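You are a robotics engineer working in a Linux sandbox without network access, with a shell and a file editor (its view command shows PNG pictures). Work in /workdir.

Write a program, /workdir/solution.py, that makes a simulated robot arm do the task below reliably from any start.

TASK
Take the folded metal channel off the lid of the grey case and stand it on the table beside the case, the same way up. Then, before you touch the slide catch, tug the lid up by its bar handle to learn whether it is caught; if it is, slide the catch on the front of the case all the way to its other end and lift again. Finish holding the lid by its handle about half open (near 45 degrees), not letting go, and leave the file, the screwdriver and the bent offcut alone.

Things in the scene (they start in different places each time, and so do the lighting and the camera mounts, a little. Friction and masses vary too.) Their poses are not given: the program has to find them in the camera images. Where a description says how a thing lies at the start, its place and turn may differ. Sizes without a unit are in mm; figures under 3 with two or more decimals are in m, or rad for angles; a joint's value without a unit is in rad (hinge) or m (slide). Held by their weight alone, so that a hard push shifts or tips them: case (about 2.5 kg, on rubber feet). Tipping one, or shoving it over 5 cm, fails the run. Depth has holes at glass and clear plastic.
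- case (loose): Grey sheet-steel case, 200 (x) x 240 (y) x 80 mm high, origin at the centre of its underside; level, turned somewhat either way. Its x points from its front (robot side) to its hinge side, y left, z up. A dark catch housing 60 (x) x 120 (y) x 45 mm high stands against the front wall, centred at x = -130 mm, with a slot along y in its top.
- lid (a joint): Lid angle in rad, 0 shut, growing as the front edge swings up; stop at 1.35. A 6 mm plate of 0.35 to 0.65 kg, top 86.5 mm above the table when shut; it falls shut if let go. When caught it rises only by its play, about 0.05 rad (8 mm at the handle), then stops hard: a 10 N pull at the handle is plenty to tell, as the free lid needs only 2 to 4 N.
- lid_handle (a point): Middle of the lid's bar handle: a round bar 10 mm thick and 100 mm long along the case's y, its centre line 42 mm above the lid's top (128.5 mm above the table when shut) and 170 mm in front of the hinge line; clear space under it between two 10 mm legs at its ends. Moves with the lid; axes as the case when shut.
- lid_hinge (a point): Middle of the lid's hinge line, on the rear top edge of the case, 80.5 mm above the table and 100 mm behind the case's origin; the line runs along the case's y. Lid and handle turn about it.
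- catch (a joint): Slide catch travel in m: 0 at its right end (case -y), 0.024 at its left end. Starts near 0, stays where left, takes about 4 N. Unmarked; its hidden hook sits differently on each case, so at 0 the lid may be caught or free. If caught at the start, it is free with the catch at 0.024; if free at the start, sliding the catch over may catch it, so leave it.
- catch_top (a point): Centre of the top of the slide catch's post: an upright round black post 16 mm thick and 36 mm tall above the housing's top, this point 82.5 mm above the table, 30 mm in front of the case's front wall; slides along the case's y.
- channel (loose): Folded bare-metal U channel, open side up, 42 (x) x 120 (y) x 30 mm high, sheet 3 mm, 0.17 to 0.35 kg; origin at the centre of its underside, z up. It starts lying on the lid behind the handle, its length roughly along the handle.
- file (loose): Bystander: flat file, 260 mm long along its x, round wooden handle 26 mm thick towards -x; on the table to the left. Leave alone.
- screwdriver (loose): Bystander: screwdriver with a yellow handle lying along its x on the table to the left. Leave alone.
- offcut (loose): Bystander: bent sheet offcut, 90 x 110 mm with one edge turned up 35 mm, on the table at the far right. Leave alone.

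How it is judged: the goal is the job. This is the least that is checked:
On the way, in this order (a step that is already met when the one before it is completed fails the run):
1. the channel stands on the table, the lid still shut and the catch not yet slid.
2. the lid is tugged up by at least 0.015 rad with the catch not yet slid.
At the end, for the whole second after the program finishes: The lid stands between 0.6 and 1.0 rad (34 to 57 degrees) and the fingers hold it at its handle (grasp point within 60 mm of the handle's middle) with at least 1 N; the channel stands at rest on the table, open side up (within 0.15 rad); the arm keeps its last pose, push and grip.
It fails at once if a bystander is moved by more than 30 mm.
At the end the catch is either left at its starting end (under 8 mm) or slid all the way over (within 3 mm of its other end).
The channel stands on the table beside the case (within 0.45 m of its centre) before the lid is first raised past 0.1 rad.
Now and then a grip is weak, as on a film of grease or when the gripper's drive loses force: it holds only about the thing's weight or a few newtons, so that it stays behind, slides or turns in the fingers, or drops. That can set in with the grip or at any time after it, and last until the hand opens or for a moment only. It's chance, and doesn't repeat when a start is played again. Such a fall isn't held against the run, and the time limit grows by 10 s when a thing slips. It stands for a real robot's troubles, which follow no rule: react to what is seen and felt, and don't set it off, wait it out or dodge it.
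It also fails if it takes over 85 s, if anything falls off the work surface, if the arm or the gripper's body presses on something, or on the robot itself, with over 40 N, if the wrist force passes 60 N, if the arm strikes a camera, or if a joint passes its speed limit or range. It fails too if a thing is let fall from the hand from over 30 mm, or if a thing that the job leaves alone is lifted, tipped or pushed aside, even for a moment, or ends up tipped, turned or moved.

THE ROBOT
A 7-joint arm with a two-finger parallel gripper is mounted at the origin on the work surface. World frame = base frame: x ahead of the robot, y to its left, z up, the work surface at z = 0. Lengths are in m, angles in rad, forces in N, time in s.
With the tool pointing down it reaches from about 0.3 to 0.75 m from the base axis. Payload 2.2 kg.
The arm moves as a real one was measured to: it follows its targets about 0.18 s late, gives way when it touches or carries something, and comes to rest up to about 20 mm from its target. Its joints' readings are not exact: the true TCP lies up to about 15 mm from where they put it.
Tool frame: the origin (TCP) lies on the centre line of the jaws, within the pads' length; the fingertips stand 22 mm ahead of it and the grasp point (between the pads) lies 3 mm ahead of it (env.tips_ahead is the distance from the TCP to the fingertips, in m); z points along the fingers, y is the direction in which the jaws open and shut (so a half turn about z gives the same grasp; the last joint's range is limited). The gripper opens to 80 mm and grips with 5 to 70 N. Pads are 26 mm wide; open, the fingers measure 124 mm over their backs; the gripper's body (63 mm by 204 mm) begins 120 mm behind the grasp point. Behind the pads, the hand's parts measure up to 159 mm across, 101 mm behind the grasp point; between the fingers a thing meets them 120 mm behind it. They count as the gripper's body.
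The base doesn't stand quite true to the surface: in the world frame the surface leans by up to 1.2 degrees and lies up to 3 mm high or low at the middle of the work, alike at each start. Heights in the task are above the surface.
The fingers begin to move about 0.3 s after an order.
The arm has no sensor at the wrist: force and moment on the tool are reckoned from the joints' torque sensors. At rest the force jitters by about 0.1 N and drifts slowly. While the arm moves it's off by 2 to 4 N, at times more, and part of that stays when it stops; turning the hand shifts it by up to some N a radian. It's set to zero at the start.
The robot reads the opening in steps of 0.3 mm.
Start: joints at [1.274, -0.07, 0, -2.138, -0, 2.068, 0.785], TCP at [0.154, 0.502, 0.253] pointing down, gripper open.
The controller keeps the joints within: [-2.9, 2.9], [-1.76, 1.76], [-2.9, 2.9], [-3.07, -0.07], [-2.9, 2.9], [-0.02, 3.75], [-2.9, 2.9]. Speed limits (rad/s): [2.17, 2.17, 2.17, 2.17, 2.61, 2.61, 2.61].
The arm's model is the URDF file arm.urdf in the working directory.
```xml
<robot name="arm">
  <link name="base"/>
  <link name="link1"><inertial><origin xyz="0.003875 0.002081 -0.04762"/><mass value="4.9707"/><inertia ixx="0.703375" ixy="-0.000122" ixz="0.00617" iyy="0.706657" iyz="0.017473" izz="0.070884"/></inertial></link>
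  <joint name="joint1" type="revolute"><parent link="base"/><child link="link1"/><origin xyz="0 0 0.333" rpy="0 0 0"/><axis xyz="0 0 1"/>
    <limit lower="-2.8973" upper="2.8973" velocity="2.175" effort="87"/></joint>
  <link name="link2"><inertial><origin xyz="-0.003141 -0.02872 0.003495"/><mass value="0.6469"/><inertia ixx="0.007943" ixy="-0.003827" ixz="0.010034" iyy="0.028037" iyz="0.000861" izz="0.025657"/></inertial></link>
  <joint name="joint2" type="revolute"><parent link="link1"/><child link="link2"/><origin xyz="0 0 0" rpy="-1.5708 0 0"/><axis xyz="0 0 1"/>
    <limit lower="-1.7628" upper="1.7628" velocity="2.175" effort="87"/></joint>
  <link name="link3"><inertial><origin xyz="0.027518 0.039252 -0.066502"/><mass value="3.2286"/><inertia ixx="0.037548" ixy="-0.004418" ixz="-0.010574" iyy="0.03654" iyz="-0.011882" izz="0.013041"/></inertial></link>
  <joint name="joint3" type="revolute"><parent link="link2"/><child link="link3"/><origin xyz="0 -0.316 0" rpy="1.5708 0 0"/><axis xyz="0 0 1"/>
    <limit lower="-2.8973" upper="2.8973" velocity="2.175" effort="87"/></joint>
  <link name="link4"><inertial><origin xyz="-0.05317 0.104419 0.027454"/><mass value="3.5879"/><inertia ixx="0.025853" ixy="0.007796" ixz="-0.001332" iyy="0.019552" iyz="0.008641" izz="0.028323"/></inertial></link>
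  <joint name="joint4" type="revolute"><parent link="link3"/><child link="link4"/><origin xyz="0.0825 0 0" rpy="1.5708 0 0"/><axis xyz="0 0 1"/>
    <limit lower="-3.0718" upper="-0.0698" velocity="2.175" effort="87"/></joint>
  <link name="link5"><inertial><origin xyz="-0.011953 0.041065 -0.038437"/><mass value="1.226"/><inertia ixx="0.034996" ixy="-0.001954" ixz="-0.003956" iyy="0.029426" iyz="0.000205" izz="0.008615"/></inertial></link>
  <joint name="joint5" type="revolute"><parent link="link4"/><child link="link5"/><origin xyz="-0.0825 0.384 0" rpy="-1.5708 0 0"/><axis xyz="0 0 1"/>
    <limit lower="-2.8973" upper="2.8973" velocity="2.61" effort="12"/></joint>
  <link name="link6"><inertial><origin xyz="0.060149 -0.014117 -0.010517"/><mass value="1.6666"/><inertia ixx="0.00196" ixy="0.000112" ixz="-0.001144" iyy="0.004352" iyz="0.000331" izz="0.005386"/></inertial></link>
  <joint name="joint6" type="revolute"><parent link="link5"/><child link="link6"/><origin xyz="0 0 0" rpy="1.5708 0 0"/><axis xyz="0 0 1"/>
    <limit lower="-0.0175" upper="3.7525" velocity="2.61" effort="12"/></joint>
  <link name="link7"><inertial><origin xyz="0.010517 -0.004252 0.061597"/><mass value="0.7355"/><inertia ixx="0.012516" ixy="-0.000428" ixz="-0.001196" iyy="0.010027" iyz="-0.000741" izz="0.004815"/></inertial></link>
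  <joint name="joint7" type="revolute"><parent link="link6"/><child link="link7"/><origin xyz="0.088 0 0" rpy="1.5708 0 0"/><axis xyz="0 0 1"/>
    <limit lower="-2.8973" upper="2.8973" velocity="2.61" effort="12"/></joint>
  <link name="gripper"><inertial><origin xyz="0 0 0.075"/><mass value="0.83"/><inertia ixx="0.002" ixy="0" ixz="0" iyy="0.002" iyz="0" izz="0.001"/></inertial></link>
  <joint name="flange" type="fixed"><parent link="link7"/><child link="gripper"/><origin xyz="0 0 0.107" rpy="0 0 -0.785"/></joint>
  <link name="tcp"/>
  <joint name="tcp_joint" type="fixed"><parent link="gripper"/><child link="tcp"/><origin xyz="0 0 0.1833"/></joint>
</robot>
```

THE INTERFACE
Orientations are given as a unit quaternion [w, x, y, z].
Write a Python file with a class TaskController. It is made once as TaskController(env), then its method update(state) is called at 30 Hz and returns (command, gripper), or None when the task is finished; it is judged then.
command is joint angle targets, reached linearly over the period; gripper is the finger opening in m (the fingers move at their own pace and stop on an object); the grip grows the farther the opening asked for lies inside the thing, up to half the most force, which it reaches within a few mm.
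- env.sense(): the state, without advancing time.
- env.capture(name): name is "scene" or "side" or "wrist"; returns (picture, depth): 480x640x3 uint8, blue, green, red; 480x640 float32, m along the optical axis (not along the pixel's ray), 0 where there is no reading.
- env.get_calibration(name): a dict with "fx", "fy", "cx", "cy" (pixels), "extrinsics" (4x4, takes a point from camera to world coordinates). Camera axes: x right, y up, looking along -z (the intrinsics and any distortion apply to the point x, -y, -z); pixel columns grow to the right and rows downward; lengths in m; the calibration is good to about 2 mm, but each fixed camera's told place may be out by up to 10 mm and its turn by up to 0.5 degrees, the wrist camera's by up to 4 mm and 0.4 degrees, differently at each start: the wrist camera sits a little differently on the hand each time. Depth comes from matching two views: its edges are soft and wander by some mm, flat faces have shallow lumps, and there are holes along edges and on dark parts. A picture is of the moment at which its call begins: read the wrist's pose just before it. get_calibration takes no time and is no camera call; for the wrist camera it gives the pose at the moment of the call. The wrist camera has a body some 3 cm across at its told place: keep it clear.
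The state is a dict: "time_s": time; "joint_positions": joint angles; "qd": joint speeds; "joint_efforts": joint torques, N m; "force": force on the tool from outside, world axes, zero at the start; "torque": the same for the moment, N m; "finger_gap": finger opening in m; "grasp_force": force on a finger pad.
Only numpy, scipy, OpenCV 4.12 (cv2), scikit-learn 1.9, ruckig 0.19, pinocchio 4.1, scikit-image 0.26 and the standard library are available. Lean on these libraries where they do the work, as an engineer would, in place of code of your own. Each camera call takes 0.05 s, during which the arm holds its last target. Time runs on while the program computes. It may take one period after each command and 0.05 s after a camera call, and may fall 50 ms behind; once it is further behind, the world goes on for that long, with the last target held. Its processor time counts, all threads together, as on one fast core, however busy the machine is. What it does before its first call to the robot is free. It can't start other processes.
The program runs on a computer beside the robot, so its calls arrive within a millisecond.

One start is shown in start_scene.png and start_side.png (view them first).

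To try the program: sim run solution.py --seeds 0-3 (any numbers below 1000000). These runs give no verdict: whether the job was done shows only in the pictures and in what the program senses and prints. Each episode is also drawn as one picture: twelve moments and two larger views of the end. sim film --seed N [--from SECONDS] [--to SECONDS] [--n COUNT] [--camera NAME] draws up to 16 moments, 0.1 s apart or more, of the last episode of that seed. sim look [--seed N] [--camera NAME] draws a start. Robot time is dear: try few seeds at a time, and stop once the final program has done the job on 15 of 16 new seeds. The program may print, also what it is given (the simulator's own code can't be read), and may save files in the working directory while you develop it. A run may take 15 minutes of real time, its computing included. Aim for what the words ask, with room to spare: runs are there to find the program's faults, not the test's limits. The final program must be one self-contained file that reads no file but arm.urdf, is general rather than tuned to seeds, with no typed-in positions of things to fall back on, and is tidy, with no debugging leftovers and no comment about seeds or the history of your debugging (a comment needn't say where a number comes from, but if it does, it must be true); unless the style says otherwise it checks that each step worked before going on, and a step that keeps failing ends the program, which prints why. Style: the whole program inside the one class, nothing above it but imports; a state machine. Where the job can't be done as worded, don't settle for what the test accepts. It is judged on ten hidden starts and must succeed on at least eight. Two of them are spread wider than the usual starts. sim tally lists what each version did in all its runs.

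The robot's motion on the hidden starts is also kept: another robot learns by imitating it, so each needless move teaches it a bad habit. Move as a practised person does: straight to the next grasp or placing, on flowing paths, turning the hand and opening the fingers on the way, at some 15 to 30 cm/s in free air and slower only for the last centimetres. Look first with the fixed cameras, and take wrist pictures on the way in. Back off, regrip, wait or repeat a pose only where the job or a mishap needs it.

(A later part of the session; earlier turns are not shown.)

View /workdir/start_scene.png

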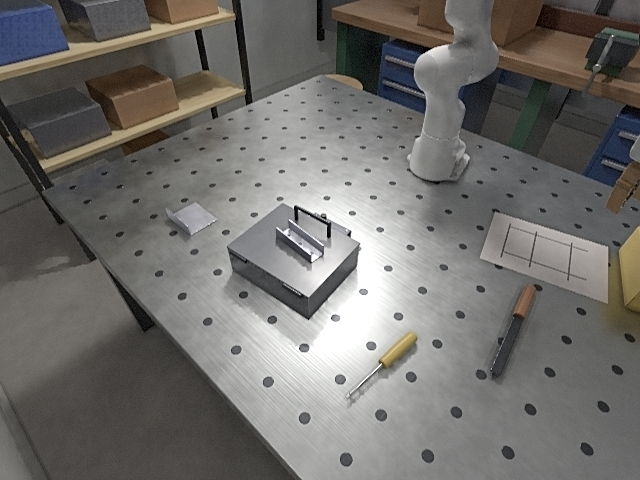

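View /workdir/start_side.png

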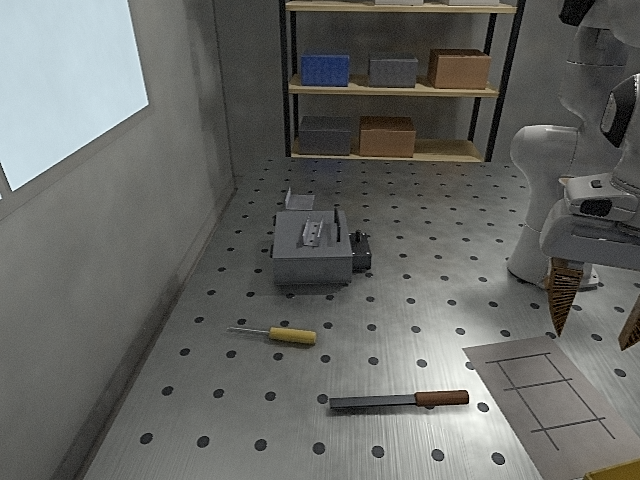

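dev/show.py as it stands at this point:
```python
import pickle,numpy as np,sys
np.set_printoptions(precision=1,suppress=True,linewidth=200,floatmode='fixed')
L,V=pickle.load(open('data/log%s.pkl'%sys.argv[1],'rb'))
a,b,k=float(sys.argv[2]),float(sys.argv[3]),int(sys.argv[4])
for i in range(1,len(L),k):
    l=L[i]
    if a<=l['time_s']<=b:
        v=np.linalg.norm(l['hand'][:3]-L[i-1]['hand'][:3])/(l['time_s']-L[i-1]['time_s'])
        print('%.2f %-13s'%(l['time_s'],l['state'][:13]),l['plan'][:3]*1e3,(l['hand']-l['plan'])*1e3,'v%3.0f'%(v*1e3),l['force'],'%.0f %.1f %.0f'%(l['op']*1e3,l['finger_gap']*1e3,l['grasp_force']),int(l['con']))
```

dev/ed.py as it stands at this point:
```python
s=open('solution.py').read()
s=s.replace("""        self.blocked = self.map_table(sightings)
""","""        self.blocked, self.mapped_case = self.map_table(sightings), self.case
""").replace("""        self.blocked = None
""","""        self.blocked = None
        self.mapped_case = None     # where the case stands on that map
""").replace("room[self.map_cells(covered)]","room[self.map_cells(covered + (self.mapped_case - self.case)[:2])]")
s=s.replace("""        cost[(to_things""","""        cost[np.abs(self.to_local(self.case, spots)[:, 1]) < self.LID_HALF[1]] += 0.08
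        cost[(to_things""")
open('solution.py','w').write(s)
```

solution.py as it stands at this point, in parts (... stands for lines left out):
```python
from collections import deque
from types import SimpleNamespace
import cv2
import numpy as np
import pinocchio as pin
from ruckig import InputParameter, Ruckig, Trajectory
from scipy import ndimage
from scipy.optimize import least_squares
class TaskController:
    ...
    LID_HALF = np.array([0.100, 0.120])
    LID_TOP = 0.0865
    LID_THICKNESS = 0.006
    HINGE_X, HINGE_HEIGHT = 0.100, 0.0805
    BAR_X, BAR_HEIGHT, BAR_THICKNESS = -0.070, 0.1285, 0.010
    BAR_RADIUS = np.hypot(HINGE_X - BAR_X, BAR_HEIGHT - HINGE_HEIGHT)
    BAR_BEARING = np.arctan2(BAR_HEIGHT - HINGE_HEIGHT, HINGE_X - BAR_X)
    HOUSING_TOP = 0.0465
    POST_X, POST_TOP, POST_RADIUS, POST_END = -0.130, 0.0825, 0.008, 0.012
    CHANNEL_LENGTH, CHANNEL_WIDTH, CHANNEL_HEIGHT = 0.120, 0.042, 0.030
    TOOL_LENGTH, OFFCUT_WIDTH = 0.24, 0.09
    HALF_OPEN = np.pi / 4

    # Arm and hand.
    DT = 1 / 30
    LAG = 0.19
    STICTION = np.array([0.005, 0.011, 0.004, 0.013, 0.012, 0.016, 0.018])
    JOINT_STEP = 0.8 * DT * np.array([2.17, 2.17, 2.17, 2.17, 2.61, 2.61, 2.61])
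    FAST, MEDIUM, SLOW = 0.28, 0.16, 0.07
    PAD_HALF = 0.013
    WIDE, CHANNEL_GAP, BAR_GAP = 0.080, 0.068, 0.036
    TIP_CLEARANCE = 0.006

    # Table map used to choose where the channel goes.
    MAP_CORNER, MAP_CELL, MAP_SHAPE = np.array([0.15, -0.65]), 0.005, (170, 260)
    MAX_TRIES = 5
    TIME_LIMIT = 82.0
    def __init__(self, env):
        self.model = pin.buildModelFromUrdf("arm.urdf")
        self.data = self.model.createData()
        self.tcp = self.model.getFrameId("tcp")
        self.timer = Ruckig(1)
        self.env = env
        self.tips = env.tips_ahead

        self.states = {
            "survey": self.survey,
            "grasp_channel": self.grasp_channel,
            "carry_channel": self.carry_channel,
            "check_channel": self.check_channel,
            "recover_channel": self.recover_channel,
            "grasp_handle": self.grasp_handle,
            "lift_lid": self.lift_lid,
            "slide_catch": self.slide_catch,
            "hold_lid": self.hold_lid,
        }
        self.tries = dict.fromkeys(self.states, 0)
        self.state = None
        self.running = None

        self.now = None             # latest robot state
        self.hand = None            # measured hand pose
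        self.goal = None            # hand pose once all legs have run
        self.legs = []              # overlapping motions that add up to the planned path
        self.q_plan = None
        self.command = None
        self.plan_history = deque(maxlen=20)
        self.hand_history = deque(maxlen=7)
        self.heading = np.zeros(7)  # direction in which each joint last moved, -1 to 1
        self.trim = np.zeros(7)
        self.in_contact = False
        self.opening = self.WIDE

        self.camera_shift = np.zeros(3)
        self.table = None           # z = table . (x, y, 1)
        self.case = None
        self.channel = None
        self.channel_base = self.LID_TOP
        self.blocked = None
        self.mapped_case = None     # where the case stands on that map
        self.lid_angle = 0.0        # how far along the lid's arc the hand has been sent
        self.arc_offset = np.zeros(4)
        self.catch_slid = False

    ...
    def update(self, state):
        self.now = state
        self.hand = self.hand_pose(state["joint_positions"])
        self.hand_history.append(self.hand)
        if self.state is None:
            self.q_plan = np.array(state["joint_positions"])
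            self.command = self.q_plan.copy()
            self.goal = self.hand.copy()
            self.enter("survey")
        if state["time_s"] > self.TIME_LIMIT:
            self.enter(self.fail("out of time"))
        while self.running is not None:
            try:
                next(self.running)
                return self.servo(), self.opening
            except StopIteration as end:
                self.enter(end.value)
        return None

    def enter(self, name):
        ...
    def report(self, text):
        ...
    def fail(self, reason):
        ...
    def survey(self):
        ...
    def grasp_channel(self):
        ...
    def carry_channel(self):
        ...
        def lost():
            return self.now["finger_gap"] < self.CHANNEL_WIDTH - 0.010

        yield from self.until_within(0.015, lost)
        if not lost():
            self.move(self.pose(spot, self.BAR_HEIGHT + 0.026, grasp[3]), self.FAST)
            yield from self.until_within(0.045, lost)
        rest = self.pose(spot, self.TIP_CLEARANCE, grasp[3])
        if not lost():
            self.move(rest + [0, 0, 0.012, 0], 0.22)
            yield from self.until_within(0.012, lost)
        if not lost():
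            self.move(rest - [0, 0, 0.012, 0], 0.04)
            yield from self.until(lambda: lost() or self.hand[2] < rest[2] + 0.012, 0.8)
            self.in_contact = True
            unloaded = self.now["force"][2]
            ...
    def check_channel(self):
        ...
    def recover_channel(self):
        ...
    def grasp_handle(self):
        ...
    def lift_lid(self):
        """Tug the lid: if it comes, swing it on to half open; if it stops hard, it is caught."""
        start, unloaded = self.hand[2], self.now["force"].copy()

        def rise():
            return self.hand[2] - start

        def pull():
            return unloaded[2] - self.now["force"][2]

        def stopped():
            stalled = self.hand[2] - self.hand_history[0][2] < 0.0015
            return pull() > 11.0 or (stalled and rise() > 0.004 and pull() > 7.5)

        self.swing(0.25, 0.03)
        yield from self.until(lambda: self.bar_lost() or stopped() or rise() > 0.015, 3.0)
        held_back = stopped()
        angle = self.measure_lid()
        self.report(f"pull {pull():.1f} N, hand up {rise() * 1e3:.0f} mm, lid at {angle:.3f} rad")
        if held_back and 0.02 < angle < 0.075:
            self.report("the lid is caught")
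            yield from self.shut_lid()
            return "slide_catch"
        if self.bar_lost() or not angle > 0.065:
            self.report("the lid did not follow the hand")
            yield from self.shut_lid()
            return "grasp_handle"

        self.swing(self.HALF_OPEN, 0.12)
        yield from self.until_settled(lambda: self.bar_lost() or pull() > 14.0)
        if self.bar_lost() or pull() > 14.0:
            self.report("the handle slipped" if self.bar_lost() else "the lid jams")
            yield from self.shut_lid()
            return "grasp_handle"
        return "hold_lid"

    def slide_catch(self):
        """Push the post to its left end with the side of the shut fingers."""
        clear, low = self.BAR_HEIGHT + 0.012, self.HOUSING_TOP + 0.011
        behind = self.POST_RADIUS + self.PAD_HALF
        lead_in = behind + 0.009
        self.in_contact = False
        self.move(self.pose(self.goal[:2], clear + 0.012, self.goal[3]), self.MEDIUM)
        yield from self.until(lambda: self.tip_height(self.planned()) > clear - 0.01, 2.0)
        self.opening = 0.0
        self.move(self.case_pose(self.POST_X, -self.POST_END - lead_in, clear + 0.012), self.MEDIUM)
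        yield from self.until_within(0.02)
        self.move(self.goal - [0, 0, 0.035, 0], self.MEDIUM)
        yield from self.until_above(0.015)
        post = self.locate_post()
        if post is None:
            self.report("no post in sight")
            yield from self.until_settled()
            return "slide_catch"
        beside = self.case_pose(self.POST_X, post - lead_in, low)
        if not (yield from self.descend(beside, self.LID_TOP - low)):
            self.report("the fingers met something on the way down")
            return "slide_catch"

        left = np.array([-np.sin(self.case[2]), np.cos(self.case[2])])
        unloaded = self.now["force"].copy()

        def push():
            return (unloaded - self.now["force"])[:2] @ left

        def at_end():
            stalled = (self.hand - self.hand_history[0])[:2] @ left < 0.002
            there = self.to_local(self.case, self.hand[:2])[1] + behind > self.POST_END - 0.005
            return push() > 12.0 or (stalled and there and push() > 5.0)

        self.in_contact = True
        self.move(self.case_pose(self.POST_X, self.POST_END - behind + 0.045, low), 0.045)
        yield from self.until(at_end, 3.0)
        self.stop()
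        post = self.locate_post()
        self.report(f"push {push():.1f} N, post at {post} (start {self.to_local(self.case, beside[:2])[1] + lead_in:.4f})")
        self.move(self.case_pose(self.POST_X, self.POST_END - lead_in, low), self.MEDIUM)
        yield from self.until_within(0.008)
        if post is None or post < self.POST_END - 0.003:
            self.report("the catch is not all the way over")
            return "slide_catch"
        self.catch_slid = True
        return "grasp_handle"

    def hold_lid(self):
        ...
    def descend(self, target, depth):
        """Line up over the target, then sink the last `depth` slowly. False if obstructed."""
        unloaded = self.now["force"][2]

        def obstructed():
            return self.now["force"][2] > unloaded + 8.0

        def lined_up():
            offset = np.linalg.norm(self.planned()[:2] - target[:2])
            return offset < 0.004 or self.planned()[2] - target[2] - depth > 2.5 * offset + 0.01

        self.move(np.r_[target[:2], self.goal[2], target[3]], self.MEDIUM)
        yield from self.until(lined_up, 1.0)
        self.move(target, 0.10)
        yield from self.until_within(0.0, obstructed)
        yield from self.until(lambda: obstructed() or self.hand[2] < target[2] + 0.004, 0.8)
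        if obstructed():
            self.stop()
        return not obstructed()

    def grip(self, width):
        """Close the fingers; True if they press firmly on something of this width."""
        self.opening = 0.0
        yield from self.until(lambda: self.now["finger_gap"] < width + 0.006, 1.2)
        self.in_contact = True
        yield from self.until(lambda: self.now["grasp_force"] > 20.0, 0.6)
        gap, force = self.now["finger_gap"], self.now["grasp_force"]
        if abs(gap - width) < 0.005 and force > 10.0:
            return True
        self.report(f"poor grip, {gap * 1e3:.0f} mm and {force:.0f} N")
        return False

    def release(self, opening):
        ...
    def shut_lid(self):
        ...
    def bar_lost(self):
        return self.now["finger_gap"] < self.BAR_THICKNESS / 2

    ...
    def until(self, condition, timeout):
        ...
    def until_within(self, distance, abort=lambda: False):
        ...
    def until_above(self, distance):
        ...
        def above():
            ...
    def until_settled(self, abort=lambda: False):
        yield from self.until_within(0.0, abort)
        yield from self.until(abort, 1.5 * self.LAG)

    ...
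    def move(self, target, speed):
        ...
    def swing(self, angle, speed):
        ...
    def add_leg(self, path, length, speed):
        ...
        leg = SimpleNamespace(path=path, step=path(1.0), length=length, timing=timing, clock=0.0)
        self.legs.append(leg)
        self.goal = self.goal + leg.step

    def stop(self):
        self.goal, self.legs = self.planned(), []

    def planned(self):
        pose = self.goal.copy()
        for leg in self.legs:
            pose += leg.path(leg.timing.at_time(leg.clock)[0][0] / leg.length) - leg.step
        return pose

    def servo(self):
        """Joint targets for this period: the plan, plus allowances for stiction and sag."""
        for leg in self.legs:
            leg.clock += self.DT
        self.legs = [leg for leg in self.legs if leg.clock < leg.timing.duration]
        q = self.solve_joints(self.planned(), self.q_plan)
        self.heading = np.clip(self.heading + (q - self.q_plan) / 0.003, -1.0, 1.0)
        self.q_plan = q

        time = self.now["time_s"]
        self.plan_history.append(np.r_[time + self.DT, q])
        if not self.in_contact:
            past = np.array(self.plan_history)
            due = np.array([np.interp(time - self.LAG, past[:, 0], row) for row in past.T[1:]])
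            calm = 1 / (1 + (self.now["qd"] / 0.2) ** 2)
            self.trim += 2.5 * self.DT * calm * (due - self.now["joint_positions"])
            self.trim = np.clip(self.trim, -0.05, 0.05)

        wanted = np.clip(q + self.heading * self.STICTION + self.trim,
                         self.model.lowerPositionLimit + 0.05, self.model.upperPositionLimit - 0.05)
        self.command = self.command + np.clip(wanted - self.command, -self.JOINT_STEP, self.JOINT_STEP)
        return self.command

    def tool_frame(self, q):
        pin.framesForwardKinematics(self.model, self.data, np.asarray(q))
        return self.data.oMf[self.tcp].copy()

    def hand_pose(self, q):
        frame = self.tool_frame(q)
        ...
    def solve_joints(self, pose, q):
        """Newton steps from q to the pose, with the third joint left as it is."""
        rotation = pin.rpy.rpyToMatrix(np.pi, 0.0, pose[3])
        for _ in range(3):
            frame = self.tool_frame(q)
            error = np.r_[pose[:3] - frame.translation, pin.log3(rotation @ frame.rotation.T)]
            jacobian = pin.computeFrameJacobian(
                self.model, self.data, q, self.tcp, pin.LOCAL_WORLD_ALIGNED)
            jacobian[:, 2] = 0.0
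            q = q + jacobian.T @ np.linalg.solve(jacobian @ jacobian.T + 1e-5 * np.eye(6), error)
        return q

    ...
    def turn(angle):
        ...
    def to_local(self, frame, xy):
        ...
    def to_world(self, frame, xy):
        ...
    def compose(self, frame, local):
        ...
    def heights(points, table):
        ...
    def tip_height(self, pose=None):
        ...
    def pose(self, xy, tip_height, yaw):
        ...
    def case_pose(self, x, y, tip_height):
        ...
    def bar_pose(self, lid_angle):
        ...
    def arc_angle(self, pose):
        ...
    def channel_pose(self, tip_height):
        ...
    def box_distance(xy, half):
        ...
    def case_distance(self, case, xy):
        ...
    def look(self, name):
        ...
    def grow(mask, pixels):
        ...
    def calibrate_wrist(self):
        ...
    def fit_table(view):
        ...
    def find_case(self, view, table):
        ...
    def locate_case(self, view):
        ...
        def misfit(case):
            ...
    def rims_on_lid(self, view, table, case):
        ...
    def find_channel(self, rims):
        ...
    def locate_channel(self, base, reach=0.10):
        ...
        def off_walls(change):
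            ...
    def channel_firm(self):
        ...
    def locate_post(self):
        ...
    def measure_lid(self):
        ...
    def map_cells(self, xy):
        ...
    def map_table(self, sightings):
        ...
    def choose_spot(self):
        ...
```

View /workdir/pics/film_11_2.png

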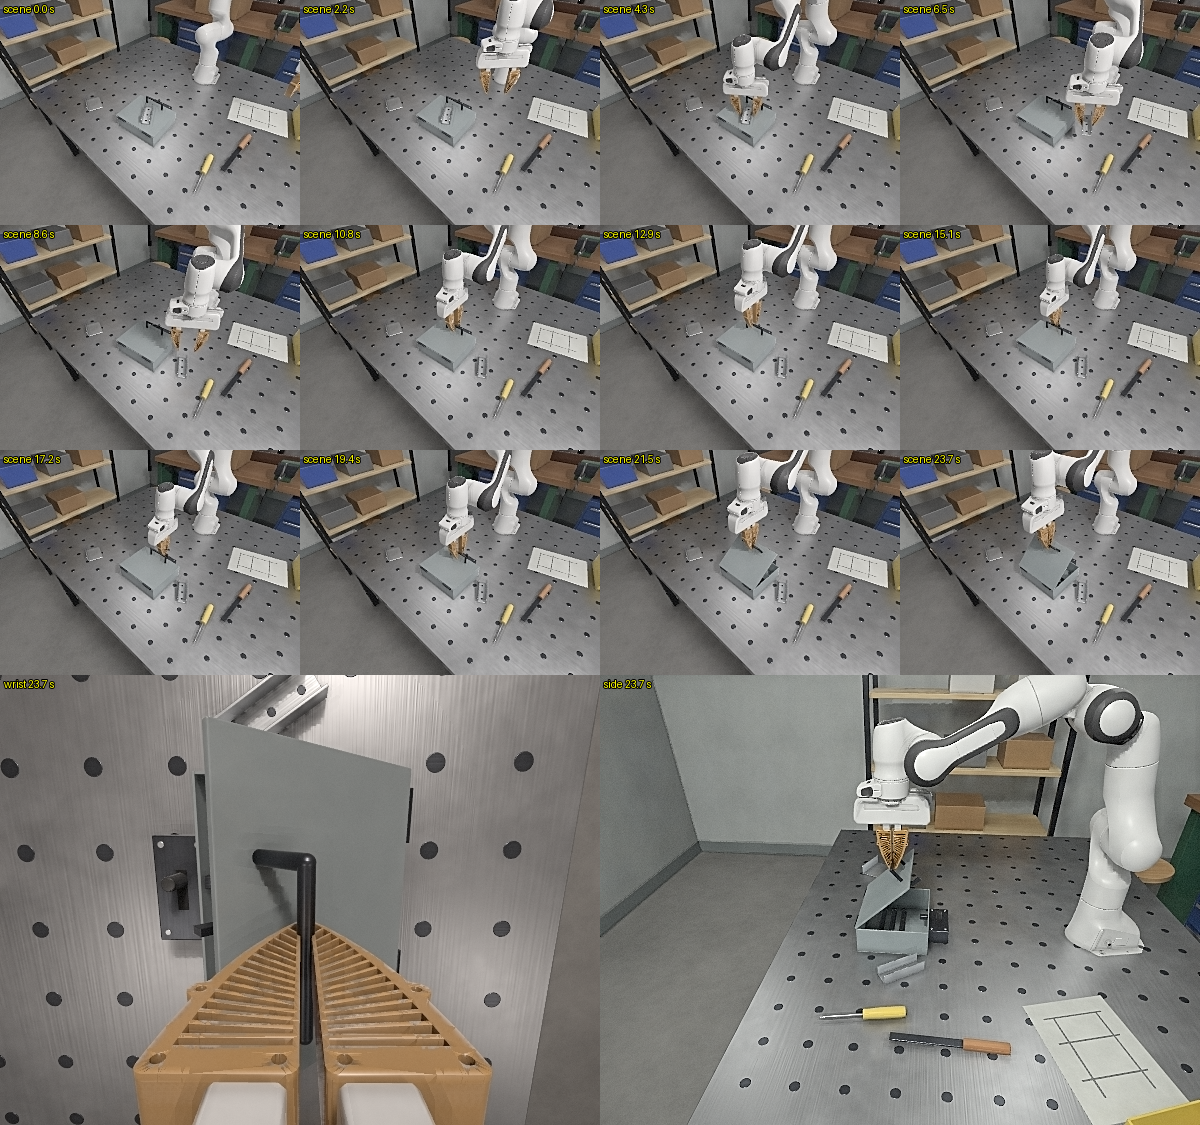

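```bash
cd /workdir; cat > dev/id.py <<'E'
import pickle,numpy as np,sys,pinocchio as pin
from scipy.signal import savgol_filter
sys.path.insert(0,'.')
np.set_printoptions(precision=3,suppress=True,linewidth=200)
m=pin.buildModelFromUrdf('arm.urdf');D=m.createData();F=m.getFrameId('tcp');G=m.getFrameId('gripper')
ST=np.array([0.005, 0.011, 0.004, 0.013, 0.012, 0.016, 0.018])
runs=[]
L,_=pickle.load(open('data/ex_5644.pkl','rb'));runs.append((L,np.array([l['qr'] for l in L]),np.array([l['time_s']<14.8 for l in L])))
for n in('45759','56032'):
    L,_=pickle.load(open(f'data/log{n}.pkl','rb'));h=np.zeros(7);U=[];p=L[0]['qp']
    for l in L:
        h=np.clip(h+(l['qp']-p)/.003,-1,1);p=l['qp'];U.append(p+h*ST+l['trim'])
    runs.append((L,np.array(U),np.array([not l['con'] and l['state']!='carry_channel' for l in L])))
def build(d,fr):
    A=[];meta=[]
    for r,(L,U,ok) in enumerate(runs):
        t=np.array([l['time_s'] for l in L]);Q=np.array([l['joint_positions'] for l in L]);V=np.array([l['qd'] for l in L]);Ac=np.gradient(V,t,axis=0)
        tu=np.r_[t[1:],t[-1]+1/30]
        for i in range(len(L)):
            if not ok[i]:continue
            e=np.array([np.interp(t[i]-d,tu,U[:,j]) for j in range(7)])-Q[i]
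            J=pin.computeFrameJacobian(m,D,Q[i],fr,pin.LOCAL_WORLD_ALIGNED);A1=J[:3].T@J[:3];A2=J[3:].T@J[3:]
            M=pin.crba(m,D,Q[i]);M=np.triu(M)+np.triu(M,1).T;Ma=M@Ac[i]
            for j in(0,1,3,5,6):
                if abs(V[i,j])>.02: A.append([j,r,e[j],(A1@e)[j],(A2@e)[j],V[i,j],(A1@V[i])[j],(A2@V[i])[j],np.sign(V[i,j]),Ma[j],Ac[i,j]])
    return np.array(A)
Kq=[40,30,50,25,35,25,10]
for fr in(G,F):
 for d in(0,.02,.04,.06):
  A=build(d,fr);print(fr,d)
  for j in(0,1,3,5,6):
    a=A[A[:,0]==j];y=Kq[j]*a[:,2]+400*a[:,3]+15*a[:,4]
    X=np.c_[a[:,5],37*a[:,6]+2*a[:,7],a[:,8],a[:,9],np.ones(len(a))];c=np.linalg.lstsq(X,y,rcond=None)[0]
    print('  ',j,c,'res %.3f of %.3f'%((y-X@c).std(),y.std()))
E
python dev/id.py
```

```text
17 0
   0 [ 8.216  1.456  0.812  1.765 -0.463] res 0.425 of 5.410
   1 [ 7.336  1.494  1.4    1.685 -1.954] res 0.754 of 5.408
   3 [7.174 1.528 0.951 2.098 1.143] res 0.728 of 4.422
   5 [3.265 0.905 0.416 1.036 0.155] res 0.270 of 0.852
   6 [ 1.651  1.479  0.524 50.758 -0.07 ] res 0.196 of 3.170
17 0.02
   0 [ 7.012  1.314  0.816  1.502 -0.417] res 0.299 of 4.768
   1 [ 7.044  1.344  1.312  1.505 -1.96 ] res 0.518 of 4.978
   3 [6.724 1.364 0.959 1.811 1.153] res 0.503 of 4.072
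   5 [2.928 0.9   0.457 1.049 0.129] res 0.212 of 0.801
   6 [ 1.463  1.332  0.519 36.672 -0.062] res 0.142 of 2.854
17 0.04
   0 [ 5.804  1.169  0.818  1.252 -0.376] res 0.209 of 4.130
   1 [ 6.754  1.192  1.225  1.323 -1.966] res 0.318 of 4.555
   3 [6.243 1.196 0.971 1.507 1.162] res 0.316 of 3.727
   5 [2.582 0.885 0.495 1.005 0.105] res 0.164 of 0.755
   6 [ 1.272  1.183  0.516 23.344 -0.055] res 0.094 of 2.538
17 0.06
   0 [ 4.586  1.022  0.816  1.029 -0.342] res 0.177 of 3.496
   1 [ 6.468  1.033  1.136  1.134 -1.97 ] res 0.182 of 4.132
   3 [5.698 1.02  0.988 1.171 1.171] res 0.172 of 3.374
   5 [2.217 0.849 0.53  0.852 0.084] res 0.124 of 0.708
   6 [ 1.076  1.034  0.513 11.534 -0.05 ] res 0.053 of 2.221
19 0
   0 [ 8.323  1.456  0.868  1.751 -0.381] res 0.442 of 5.416
   1 [ 5.744  1.688  1.073  1.634 -1.983] res 0.862 of 4.812
   3 [9.547 1.189 1.193 2.582 1.408] res 0.988 of 5.270
   5 [4.769 1.778 0.426 2.551 0.301] res 0.613 of 1.441
   6 [ 1.651  1.479  0.524 50.758 -0.07 ] res 0.196 of 3.170
19 0.02
   0 [ 7.118  1.314  0.87   1.489 -0.336] res 0.320 of 4.778
   1 [ 5.464  1.536  0.995  1.465 -1.982] res 0.605 of 4.398
   3 [8.959 1.054 1.187 2.252 1.415] res 0.717 of 4.849
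   5 [4.245 1.688 0.496 2.346 0.256] res 0.502 of 1.330
   6 [ 1.463  1.332  0.519 36.672 -0.062] res 0.142 of 2.854
19 0.04
   0 [ 5.909  1.17   0.871  1.241 -0.295] res 0.233 of 4.143
   1 [ 5.189  1.381  0.916  1.291 -1.98 ] res 0.386 of 3.993
   3 [8.339 0.915 1.184 1.897 1.422] res 0.510 of 4.434
   5 [3.722 1.592 0.563 2.045 0.214] res 0.410 of 1.227
   6 [ 1.272  1.183  0.516 23.344 -0.055] res 0.094 of 2.538
19 0.06
   0 [ 4.691  1.024  0.868  1.018 -0.262] res 0.199 of 3.512
   1 [ 4.924  1.218  0.837  1.108 -1.978] res 0.219 of 3.587
   3 [7.655 0.767 1.186 1.496 1.427] res 0.380 of 4.009
   5 [3.2   1.481 0.624 1.551 0.178] res 0.334 of 1.124
   6 [ 1.076  1.034  0.513 11.534 -0.05 ] res 0.053 of 2.221
```

```bash
cd /workdir; python dev/show.py 56032 15.5 17.8 2; python - <<'E'
import pickle,numpy as np,cv2
L,V=pickle.load(open('data/log56032.pkl','rb'));o=[]
for t,s,v,c,tb,ch in V:
    print(round(t,2),s,c,tb)
    im=cv2.applyColorMap(np.clip((v.points[...,2]+.02)/.17*255,0,255).astype(np.uint8),cv2.COLORMAP_TURBO);im[~v.valid]=0;o.append(im)
cv2.imwrite('pics/a.png',np.vstack([np.hstack(o[1:5]),np.hstack(o[5:9])]))
E
sim film --seed 2 --from 14.5 --to 17.5 --n 8 --camera side
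```

View /workdir/pics/a.png

```text
15.55 slide_catch   [469.4 -25.2  87.1] [ 10.4 -16.5   4.2   2.5] v 51 [-1.8 -4.8  0.8] 0 0.6 2 1
15.62 slide_catch   [469.2 -22.2  87.0] [ 10.6 -16.1   4.2   2.8] v 51 [-1.1 -5.2 -0.4] 0 0.6 2 1
15.68 slide_catch   [468.9 -19.2  87.0] [ 10.6 -15.7   4.3   3.0] v 50 [-0.5 -5.7 -0.3] 0 0.6 2 1
15.75 slide_catch   [468.7 -16.2  86.9] [ 10.6 -15.5   4.3   3.1] v 48 [-2.2 -5.1 -0.7] 0 0.6 2 1
15.82 slide_catch   [468.4 -13.2  86.9] [ 10.8 -16.8   4.5   2.6] v 20 [-0.9 -5.7 -2.3] 0 0.6 3 1
15.88 slide_catch   [468.2 -10.2  86.9] [ 11.0 -18.5   4.5   1.3] v 17 [-0.1 -6.9 -1.1] 0 0.6 4 1
15.95 slide_catch   [468.0  -7.2  86.8] [ 11.3 -20.2   4.5   0.3] v 22 [-0.7 -8.3 -0.5] 0 0.6 4 1
16.02 slide_catch   [467.7  -4.2  86.8] [ 11.6 -21.3   4.5  -0.5] v 30 [-0.5 -9.3  0.2] 0 0.6 4 1
16.08 slide_catch   [467.5  -1.3  86.7] [ 11.9 -21.9   4.5  -1.0] v 39 [-0.1 -8.9 -0.9] 0 0.6 4 1
16.15 slide_catch   [467.2   1.7  86.7] [ 12.2 -21.9   4.6  -1.2] v 46 [ 0.4 -9.2 -1.5] 0 0.6 4 1
16.22 slide_catch   [467.0   4.7  86.7] [ 12.4 -21.6   4.6  -1.1] v 51 [  1.0 -10.2  -0.8] 0 0.6 4 1
16.28 slide_catch   [466.8   7.7  86.6] [ 12.7 -21.1   4.6  -1.0] v 52 [ 1.1 -9.2 -1.7] 0 0.6 4 1
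16.35 slide_catch   [466.6  10.3  86.6] [ 12.8 -20.2   4.6  -0.9] v 51 [ 0.7 -8.3 -1.4] 0 0.6 4 1
16.42 slide_catch   [466.5  11.4  86.6] [ 12.9 -18.0   4.7  -0.8] v 49 [ 1.4 -8.1 -2.0] 0 0.6 4 1
16.48 slide_catch   [466.5  11.5  86.6] [ 12.8 -15.0   4.7  -0.7] v 46 [ 1.4 -8.8 -0.6] 0 0.6 4 1
16.55 slide_catch   [466.5  11.5  86.6] [ 12.7 -12.3   4.7  -0.5] v 37 [ 1.5 -7.9 -0.6] 0 0.6 4 1
16.62 slide_catch   [466.5  11.5  86.6] [ 12.7 -10.5   4.7  -0.1] v 24 [ 0.1 -7.0 -1.3] 0 0.6 4 1
16.68 slide_catch   [466.5  11.5  86.6] [12.6 -9.7  4.7  0.0] v  9 [ 0.8 -8.0 -1.6] 0 0.6 4 1
16.75 slide_catch   [466.5  11.5  86.6] [12.6 -9.6  4.7 -0.0] v  1 [ 0.7 -8.3 -1.6] 0 0.6 3 1
16.87 slide_catch   [466.5  11.2  86.6] [12.6 -9.4  4.6  1.2] v  0 [ 0.6 -8.3 -1.6] 0 0.6 4 1
16.93 slide_catch   [466.5   9.7  86.7] [12.6 -7.8  4.5  9.8] v  0 [ 0.5 -8.3 -1.5] 0 0.6 4 1
17.00 slide_catch   [466.5   6.1  86.9] [12.6 -4.2  4.3 29.3] v  1 [ 0.6 -8.0 -1.9] 0 0.6 3 1
17.07 slide_catch   [466.5   1.4  87.2] [12.5  0.1  4.0 50.3] v  5 [ 0.6 -5.6 -1.5] 0 0.6 2 1
17.13 grasp_handle  [466.5  -2.9  87.7] [12.4  4.2  3.5 63.1] v  5 [ 0.3 -3.7 -1.5] 0 0.6 1 0
17.20 grasp_handle  [466.5  -5.7  89.6] [12.1  6.5  1.6 61.8] v  9 [ 0.4 -1.0 -1.3] 0 0.6 0 0
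17.27 grasp_handle  [466.5  -6.5  94.3] [11.5  6.9 -3.2 47.7] v 13 [ 1.1 -0.3 -0.4] 0 0.6 0 0
17.33 grasp_handle  [466.5  -6.5 102.2] [  9.8   6.4 -11.3  31.6] v 32 [0.1 0.7 0.1] 0 0.6 0 0
17.40 grasp_handle  [466.5  -6.5 112.2] [  8.5   5.9 -20.2  20.7] v 30 [ 0.5  0.0 -2.2] 0 0.6 0 0
17.47 grasp_handle  [466.5  -6.5 122.9] [  8.4   5.4 -27.0  14.5] v 70 [ 1.3 -0.0 -3.3] 0 0.6 0 0
17.53 grasp_handle  [466.5  -6.5 133.5] [  8.0   5.0 -31.0  10.6] v110 [ 0.5  0.7 -1.8] 0 0.6 0 0
17.60 grasp_handle  [466.5  -6.5 144.2] [  7.0   4.4 -32.7   7.7] v144 [ 0.8 -0.3 -0.9] 0 0.6 0 0
17.67 grasp_handle  [466.5  -6.5 154.9] [  5.6   3.7 -32.7   5.3] v165 [-0.1  0.3 -1.8] 0 0.6 0 0
17.73 grasp_handle  [466.8  -6.4 165.5] [  3.9   2.9 -32.0   3.3] v174 [ 0.2  0.7 -1.6] 36 0.6 0 0
17.80 grasp_handle  [468.5  -6.0 176.1] [  0.8   1.6 -31.1   1.6] v174 [-0.2 -0.2 -0.8] 36 0.6 0 0
0.0 survey None None
2.98 grasp_channel [ 0.59560323 -0.00508751  0.08410237] [-0.00771809  0.00407485  0.0001268 ]
5.07 carry_channel [ 0.6024866  -0.0146679   0.08347743] [ 0.01243834 -0.01264446  0.00094027]
8.25 check_channel [ 0.6024866  -0.0146679   0.08347743] [ 0.01243834 -0.01264446  0.00094027]
9.57 grasp_handle [ 0.6024866  -0.0146679   0.08347743] [ 0.01243834 -0.01264446  0.00094027]
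11.65 lift_lid [ 0.60208173 -0.01321912  0.08896705] [ 0.01419444 -0.01043368  0.00057223]
13.57 slide_catch [ 0.60208173 -0.01321912  0.08896705] [ 0.01419444 -0.01043368  0.00057223]
16.78 slide_catch [ 0.59892863 -0.0140365   0.07991476] [ 0.01251102 -0.0121447   0.00137678]
18.37 grasp_handle [ 0.59688255  0.008887   -0.01998809] [ 0.01448805 -0.0073708   0.00135407]
20.52 lift_lid [ 0.60118677  0.0067014  -0.01098633] [ 0.01420306 -0.00935285  0.00123279]
21.97 hold_lid [ 0.60118677  0.0067014  -0.01098633] [ 0.01420306 -0.00935285  0.00123279]
22.32 hold_lid [ 0.60118677  0.0067014  -0.01098633] [ 0.01420306 -0.00935285  0.00123279]
picture: /workdir/pics/part_0_2.png
```

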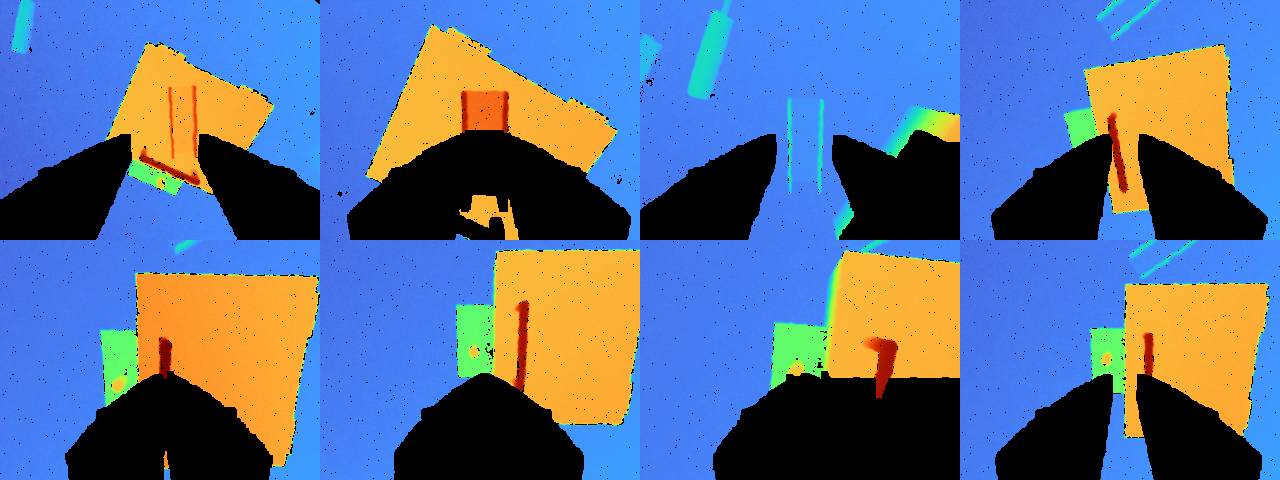

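```bash
cd /workdir; cat > dev/ed.py <<'E'
s=open('solution.py').read()
def rep(a,b):
    global s
    assert s.count(a)==1,(a,s.count(a));s=s.replace(a,b)
def between(a,b,new):
    global s
    i=s.index(a);j=s.index(b,i);s=s[:i]+new+s[j:]
between("    LAG = 0.19","    JOINT_STEP",'''    # The servo behaves as springs and dampers at the joints and at the flange, behind a dead time.
    DEAD_TIME = 0.065
    JOINT_SPRING = np.diag([40.0, 30.0, 50.0, 25.0, 35.0, 25.0, 10.0])
    JOINT_DAMPER = np.diag([4.5, 6.5, 5.0, 5.5, 3.0, 2.2, 1.1])
    FLANGE_SPRING = np.diag([400.0] * 3 + [15.0] * 3)
    FLANGE_DAMPER = np.diag([37.0] * 3 + [2.0] * 3)
    JOINT_FRICTION = np.array([0.75, 1.0, 0.0, 0.9, 0.0, 0.45, 0.45])
''')
rep('''        self.timer =''','''        self.flange = self.model.getFrameId("gripper")
        self.timer =''')
rep("        self.heading = np.zeros(7)  # direction in which each joint last moved, -1 to 1\n","")
rep("self.hand_history = deque(maxlen=7)","self.hand_history = deque(maxlen=5)\n        self.force_history = deque(maxlen=2)")
rep("        self.hand_history.append(self.hand)\n","        self.hand_history.append(self.hand)\n        self.force_history.append(state[\"force\"])\n")
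rep("        self.arc_offset = np.zeros(4)\n        self.catch_slid = False\n","        self.unloaded = None        # force reading just before the fingers met the thing gripped\n")
rep("        self.catch_slid = True\n","")
rep("yield from self.until(abort, 1.5 * self.LAG)","yield from self.until(abort, 0.15)")
between("    def planned(self)","    def tool_frame",'''    def planned(self, ahead=0.0):
        pose = self.goal.copy()
        for leg in self.legs:
            pose += leg.path(leg.timing.at_time(leg.clock + ahead)[0][0] / leg.length) - leg.step
        return pose

    def servo(self):
        """Joint targets for this period: the plan, led by what the servo's springs must stretch."""
        sensed = self.env.sense()
        time = sensed["time_s"] + self.DT
        elapsed = min(time - self.plan_history[-1][0], 0.1) if self.plan_history else self.DT
        for leg in self.legs:
            leg.clock += elapsed if leg.clock > 0 else self.DT
        self.legs = [leg for leg in self.legs if leg.clock < leg.timing.duration]
        q = self.q_plan = self.solve_joints(self.planned(), self.q_plan)
        before, after = (self.solve_joints(self.planned(dt), q) for dt in (-self.DT, self.DT))
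        speed, acceleration = (after - before) / (2 * self.DT), (after - 2 * q + before) / self.DT ** 2

        jacobian = pin.computeFrameJacobian(self.model, self.data, q, self.flange, pin.LOCAL_WORLD_ALIGNED)
        torque = ((self.JOINT_DAMPER + jacobian.T @ self.FLANGE_DAMPER @ jacobian) @ speed
                  + pin.crba(self.model, self.data, q) @ acceleration
                  + self.JOINT_FRICTION * np.tanh(speed / 0.015))
        lead = np.linalg.solve(self.JOINT_SPRING + jacobian.T @ self.FLANGE_SPRING @ jacobian, torque)

        self.plan_history.append(np.r_[time, q])
        if not self.in_contact:
            times, *past = np.array(self.plan_history).T
            due = np.array([np.interp(sensed["time_s"] - self.DEAD_TIME, times, row) for row in past])
            self.trim = np.clip(self.trim + 2.0 * self.DT * (due - sensed["joint_positions"]), -0.06, 0.06)

        wanted = np.clip(q + lead + self.trim,
                         self.model.lowerPositionLimit + 0.05, self.model.upperPositionLimit - 0.05)
        self.command = self.command + np.clip(wanted - self.command, -self.JOINT_STEP, self.JOINT_STEP)
        return self.command

''')
rep("leg.timing.at_time(leg.clock + ahead)","leg.timing.at_time(max(leg.clock + ahead, 0.0))")
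rep("for _ in range(3):\n            frame","for _ in range(2):\n            frame")
# tug
between("        start, unloaded = self.hand[2], self.now","        held_back",'''        start = self.hand[2]

        def rise():
            return self.hand[2] - start

        def pull():
            return min(self.unloaded[2] - force[2] for force in self.force_history)

        def stopped():
            stalled = self.hand[2] - self.hand_history[0][2] < 0.001
            return pull() > 11.0 or (stalled and rise() > 0.004 and pull() > 7.5)

        self.swing(0.3, 0.025)
        yield from self.until(lambda: self.bar_lost() or stopped() or rise() > 0.015, 2.5)
        if stopped():
            self.stop()
''')
rep("self.swing(self.HALF_OPEN, 0.12)","self.swing(self.HALF_OPEN + 0.02, 0.11)")
rep('''        self.in_contact = True
        yield from self.until(lambda: self.now["grasp_force"] > 20.0, 0.6)''','''        self.in_contact, self.unloaded = True, self.force_history[0]
        yield from self.until(lambda: self.now["grasp_force"] > 20.0, 0.6)''')
rep("if abs(gap - width) < 0.005 and","if -0.006 < gap - width < 0.004 and")
rep("< self.BAR_THICKNESS / 2\n","< self.BAR_THICKNESS / 3\n")
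rep('''        yield from self.until_within(0.0, obstructed)
        yield from self.until(lambda: obstructed() or self.hand[2] < target[2] + 0.004, 0.8)''','''        yield from self.until(lambda: obstructed() or self.hand[2] < target[2] + 0.012, 3.0)''')
# push
between("        left = np.array([-np.sin","        post = self.locate_post()\n        self.report(f\"push",'''        yield from self.until_within(0.004)

        left = np.array([-np.sin(self.case[2]), np.cos(self.case[2])])
        unloaded = np.mean(self.force_history, axis=0)

        def push():
            return (unloaded - np.mean(self.force_history, axis=0))[:2] @ left

        def to_go():
            return self.POST_END - behind - self.to_local(self.case, self.hand[:2])[1]

        # The case slides at about twice the catch's drag, so creep up on the end stop.
        self.in_contact = True
        beyond = self.case_pose(self.POST_X, self.POST_END - behind + 0.03, low)
        self.move(beyond, 0.04)
        pushes = deque([0.0], maxlen=7)
        while self.legs and to_go() > 0.004 and push() < 9.0:
            pushes.append(push())
            yield
        drag = max(np.median(pushes), 3.0)
        self.stop()
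        self.move(beyond, 0.018)
        yield from self.until(lambda: to_go() < -0.008 or push() > drag + 2.0, 1.5)
        self.stop()
''')
rep('''f"push {push():.1f} N, post at {post} (start {self.to_local(self.case, beside[:2])[1] + lead_in:.4f})"''','''f"DBG push {push():.1f} drag {drag:.1f} togo {to_go():.4f} post {p0:.4f} {post} case moved {(self.case-c0).round(4)}"''')
rep("        beside = self","        p0, c0 = post, self.case\n        beside = self")
open('solution.py','w').write(s)
E
python dev/ed.py; cat solution.py dev/tail.py > dev/t.py; sim run dev/t.py --seeds 2-3
```

```text
seed 2: ran (22.83 s)
  peaks (forces smoothed over 0.04 s; joint_speed as a share of its limit): {'wrist_N': 11.51, 'joint_speed': 0.69}
  printed:
      2.8 s  grasp_channel: DBG channel [0.0045 0.0122] 28 len 0.1221 floor 0.0035 moved [ 0.007 -0.015  0.076] case [ 0.6025 -0.0152  0.0885] shift [ 0.0031 -0.0009  0.    ]
      4.7 s  carry_channel: DBG rim 147 0.0009
      4.7 s  carry_channel: DBG rim 159 0.0004
      7.8 s  check_channel: DBG channel [-0.013   0.2254] 28 len 0.1241 floor 0.0028 moved [ 0.001 -0.    -0.003] case [ 0.6025 -0.0152  0.0885] shift [ 0.0031 -0.0009  0.    ]
      7.8 s  check_channel: the channel stands on the table
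     11.5 s  lift_lid: pull 11.0 N, hand up 8 mm, lid at 0.050 rad
     11.5 s  lift_lid: the lid is caught
     15.7 s  slide_catch: DBG push 7.0 drag 4.9 togo 0.0018 post -0.0109 0.010855441945068232 case moved [-0.0024  0.0027 -0.005 ]
     19.8 s  lift_lid: pull 7.4 N, hand up 15 mm, lid at 0.091 rad
     21.5 s  hold_lid: lid at 0.734 0.734 rad, slid -0.0019, grip 35 N
     21.5 s  hold_lid: done
    LOG 56032
seed 3: ran (10.22 s)
  peaks (forces smoothed over 0.04 s; joint_speed as a share of its limit): {'wrist_N': 3.64, 'joint_speed': 0.33}
  printed:
      3.2 s  grasp_channel: DBG channel [0.0381 0.0089] 100 len 0.1223 floor 0.0030 moved [ 0.005 -0.007  0.056] case [ 0.5554 -0.1588 -0.0092] shift [-0.0002 -0.0004  0.    ]
      5.1 s  carry_channel: DBG rim 139 0.0159
      5.1 s  carry_channel: the channel slips in the fingers
      8.8 s  recover_channel: giving up, recover_channel did not work in 5 tries
    LOG 12636
seed 2 drawn, picture: /workdir/pics/film_13_2.png
seed 3 drawn, picture: /workdir/pics/film_13_3.png
2 run
```

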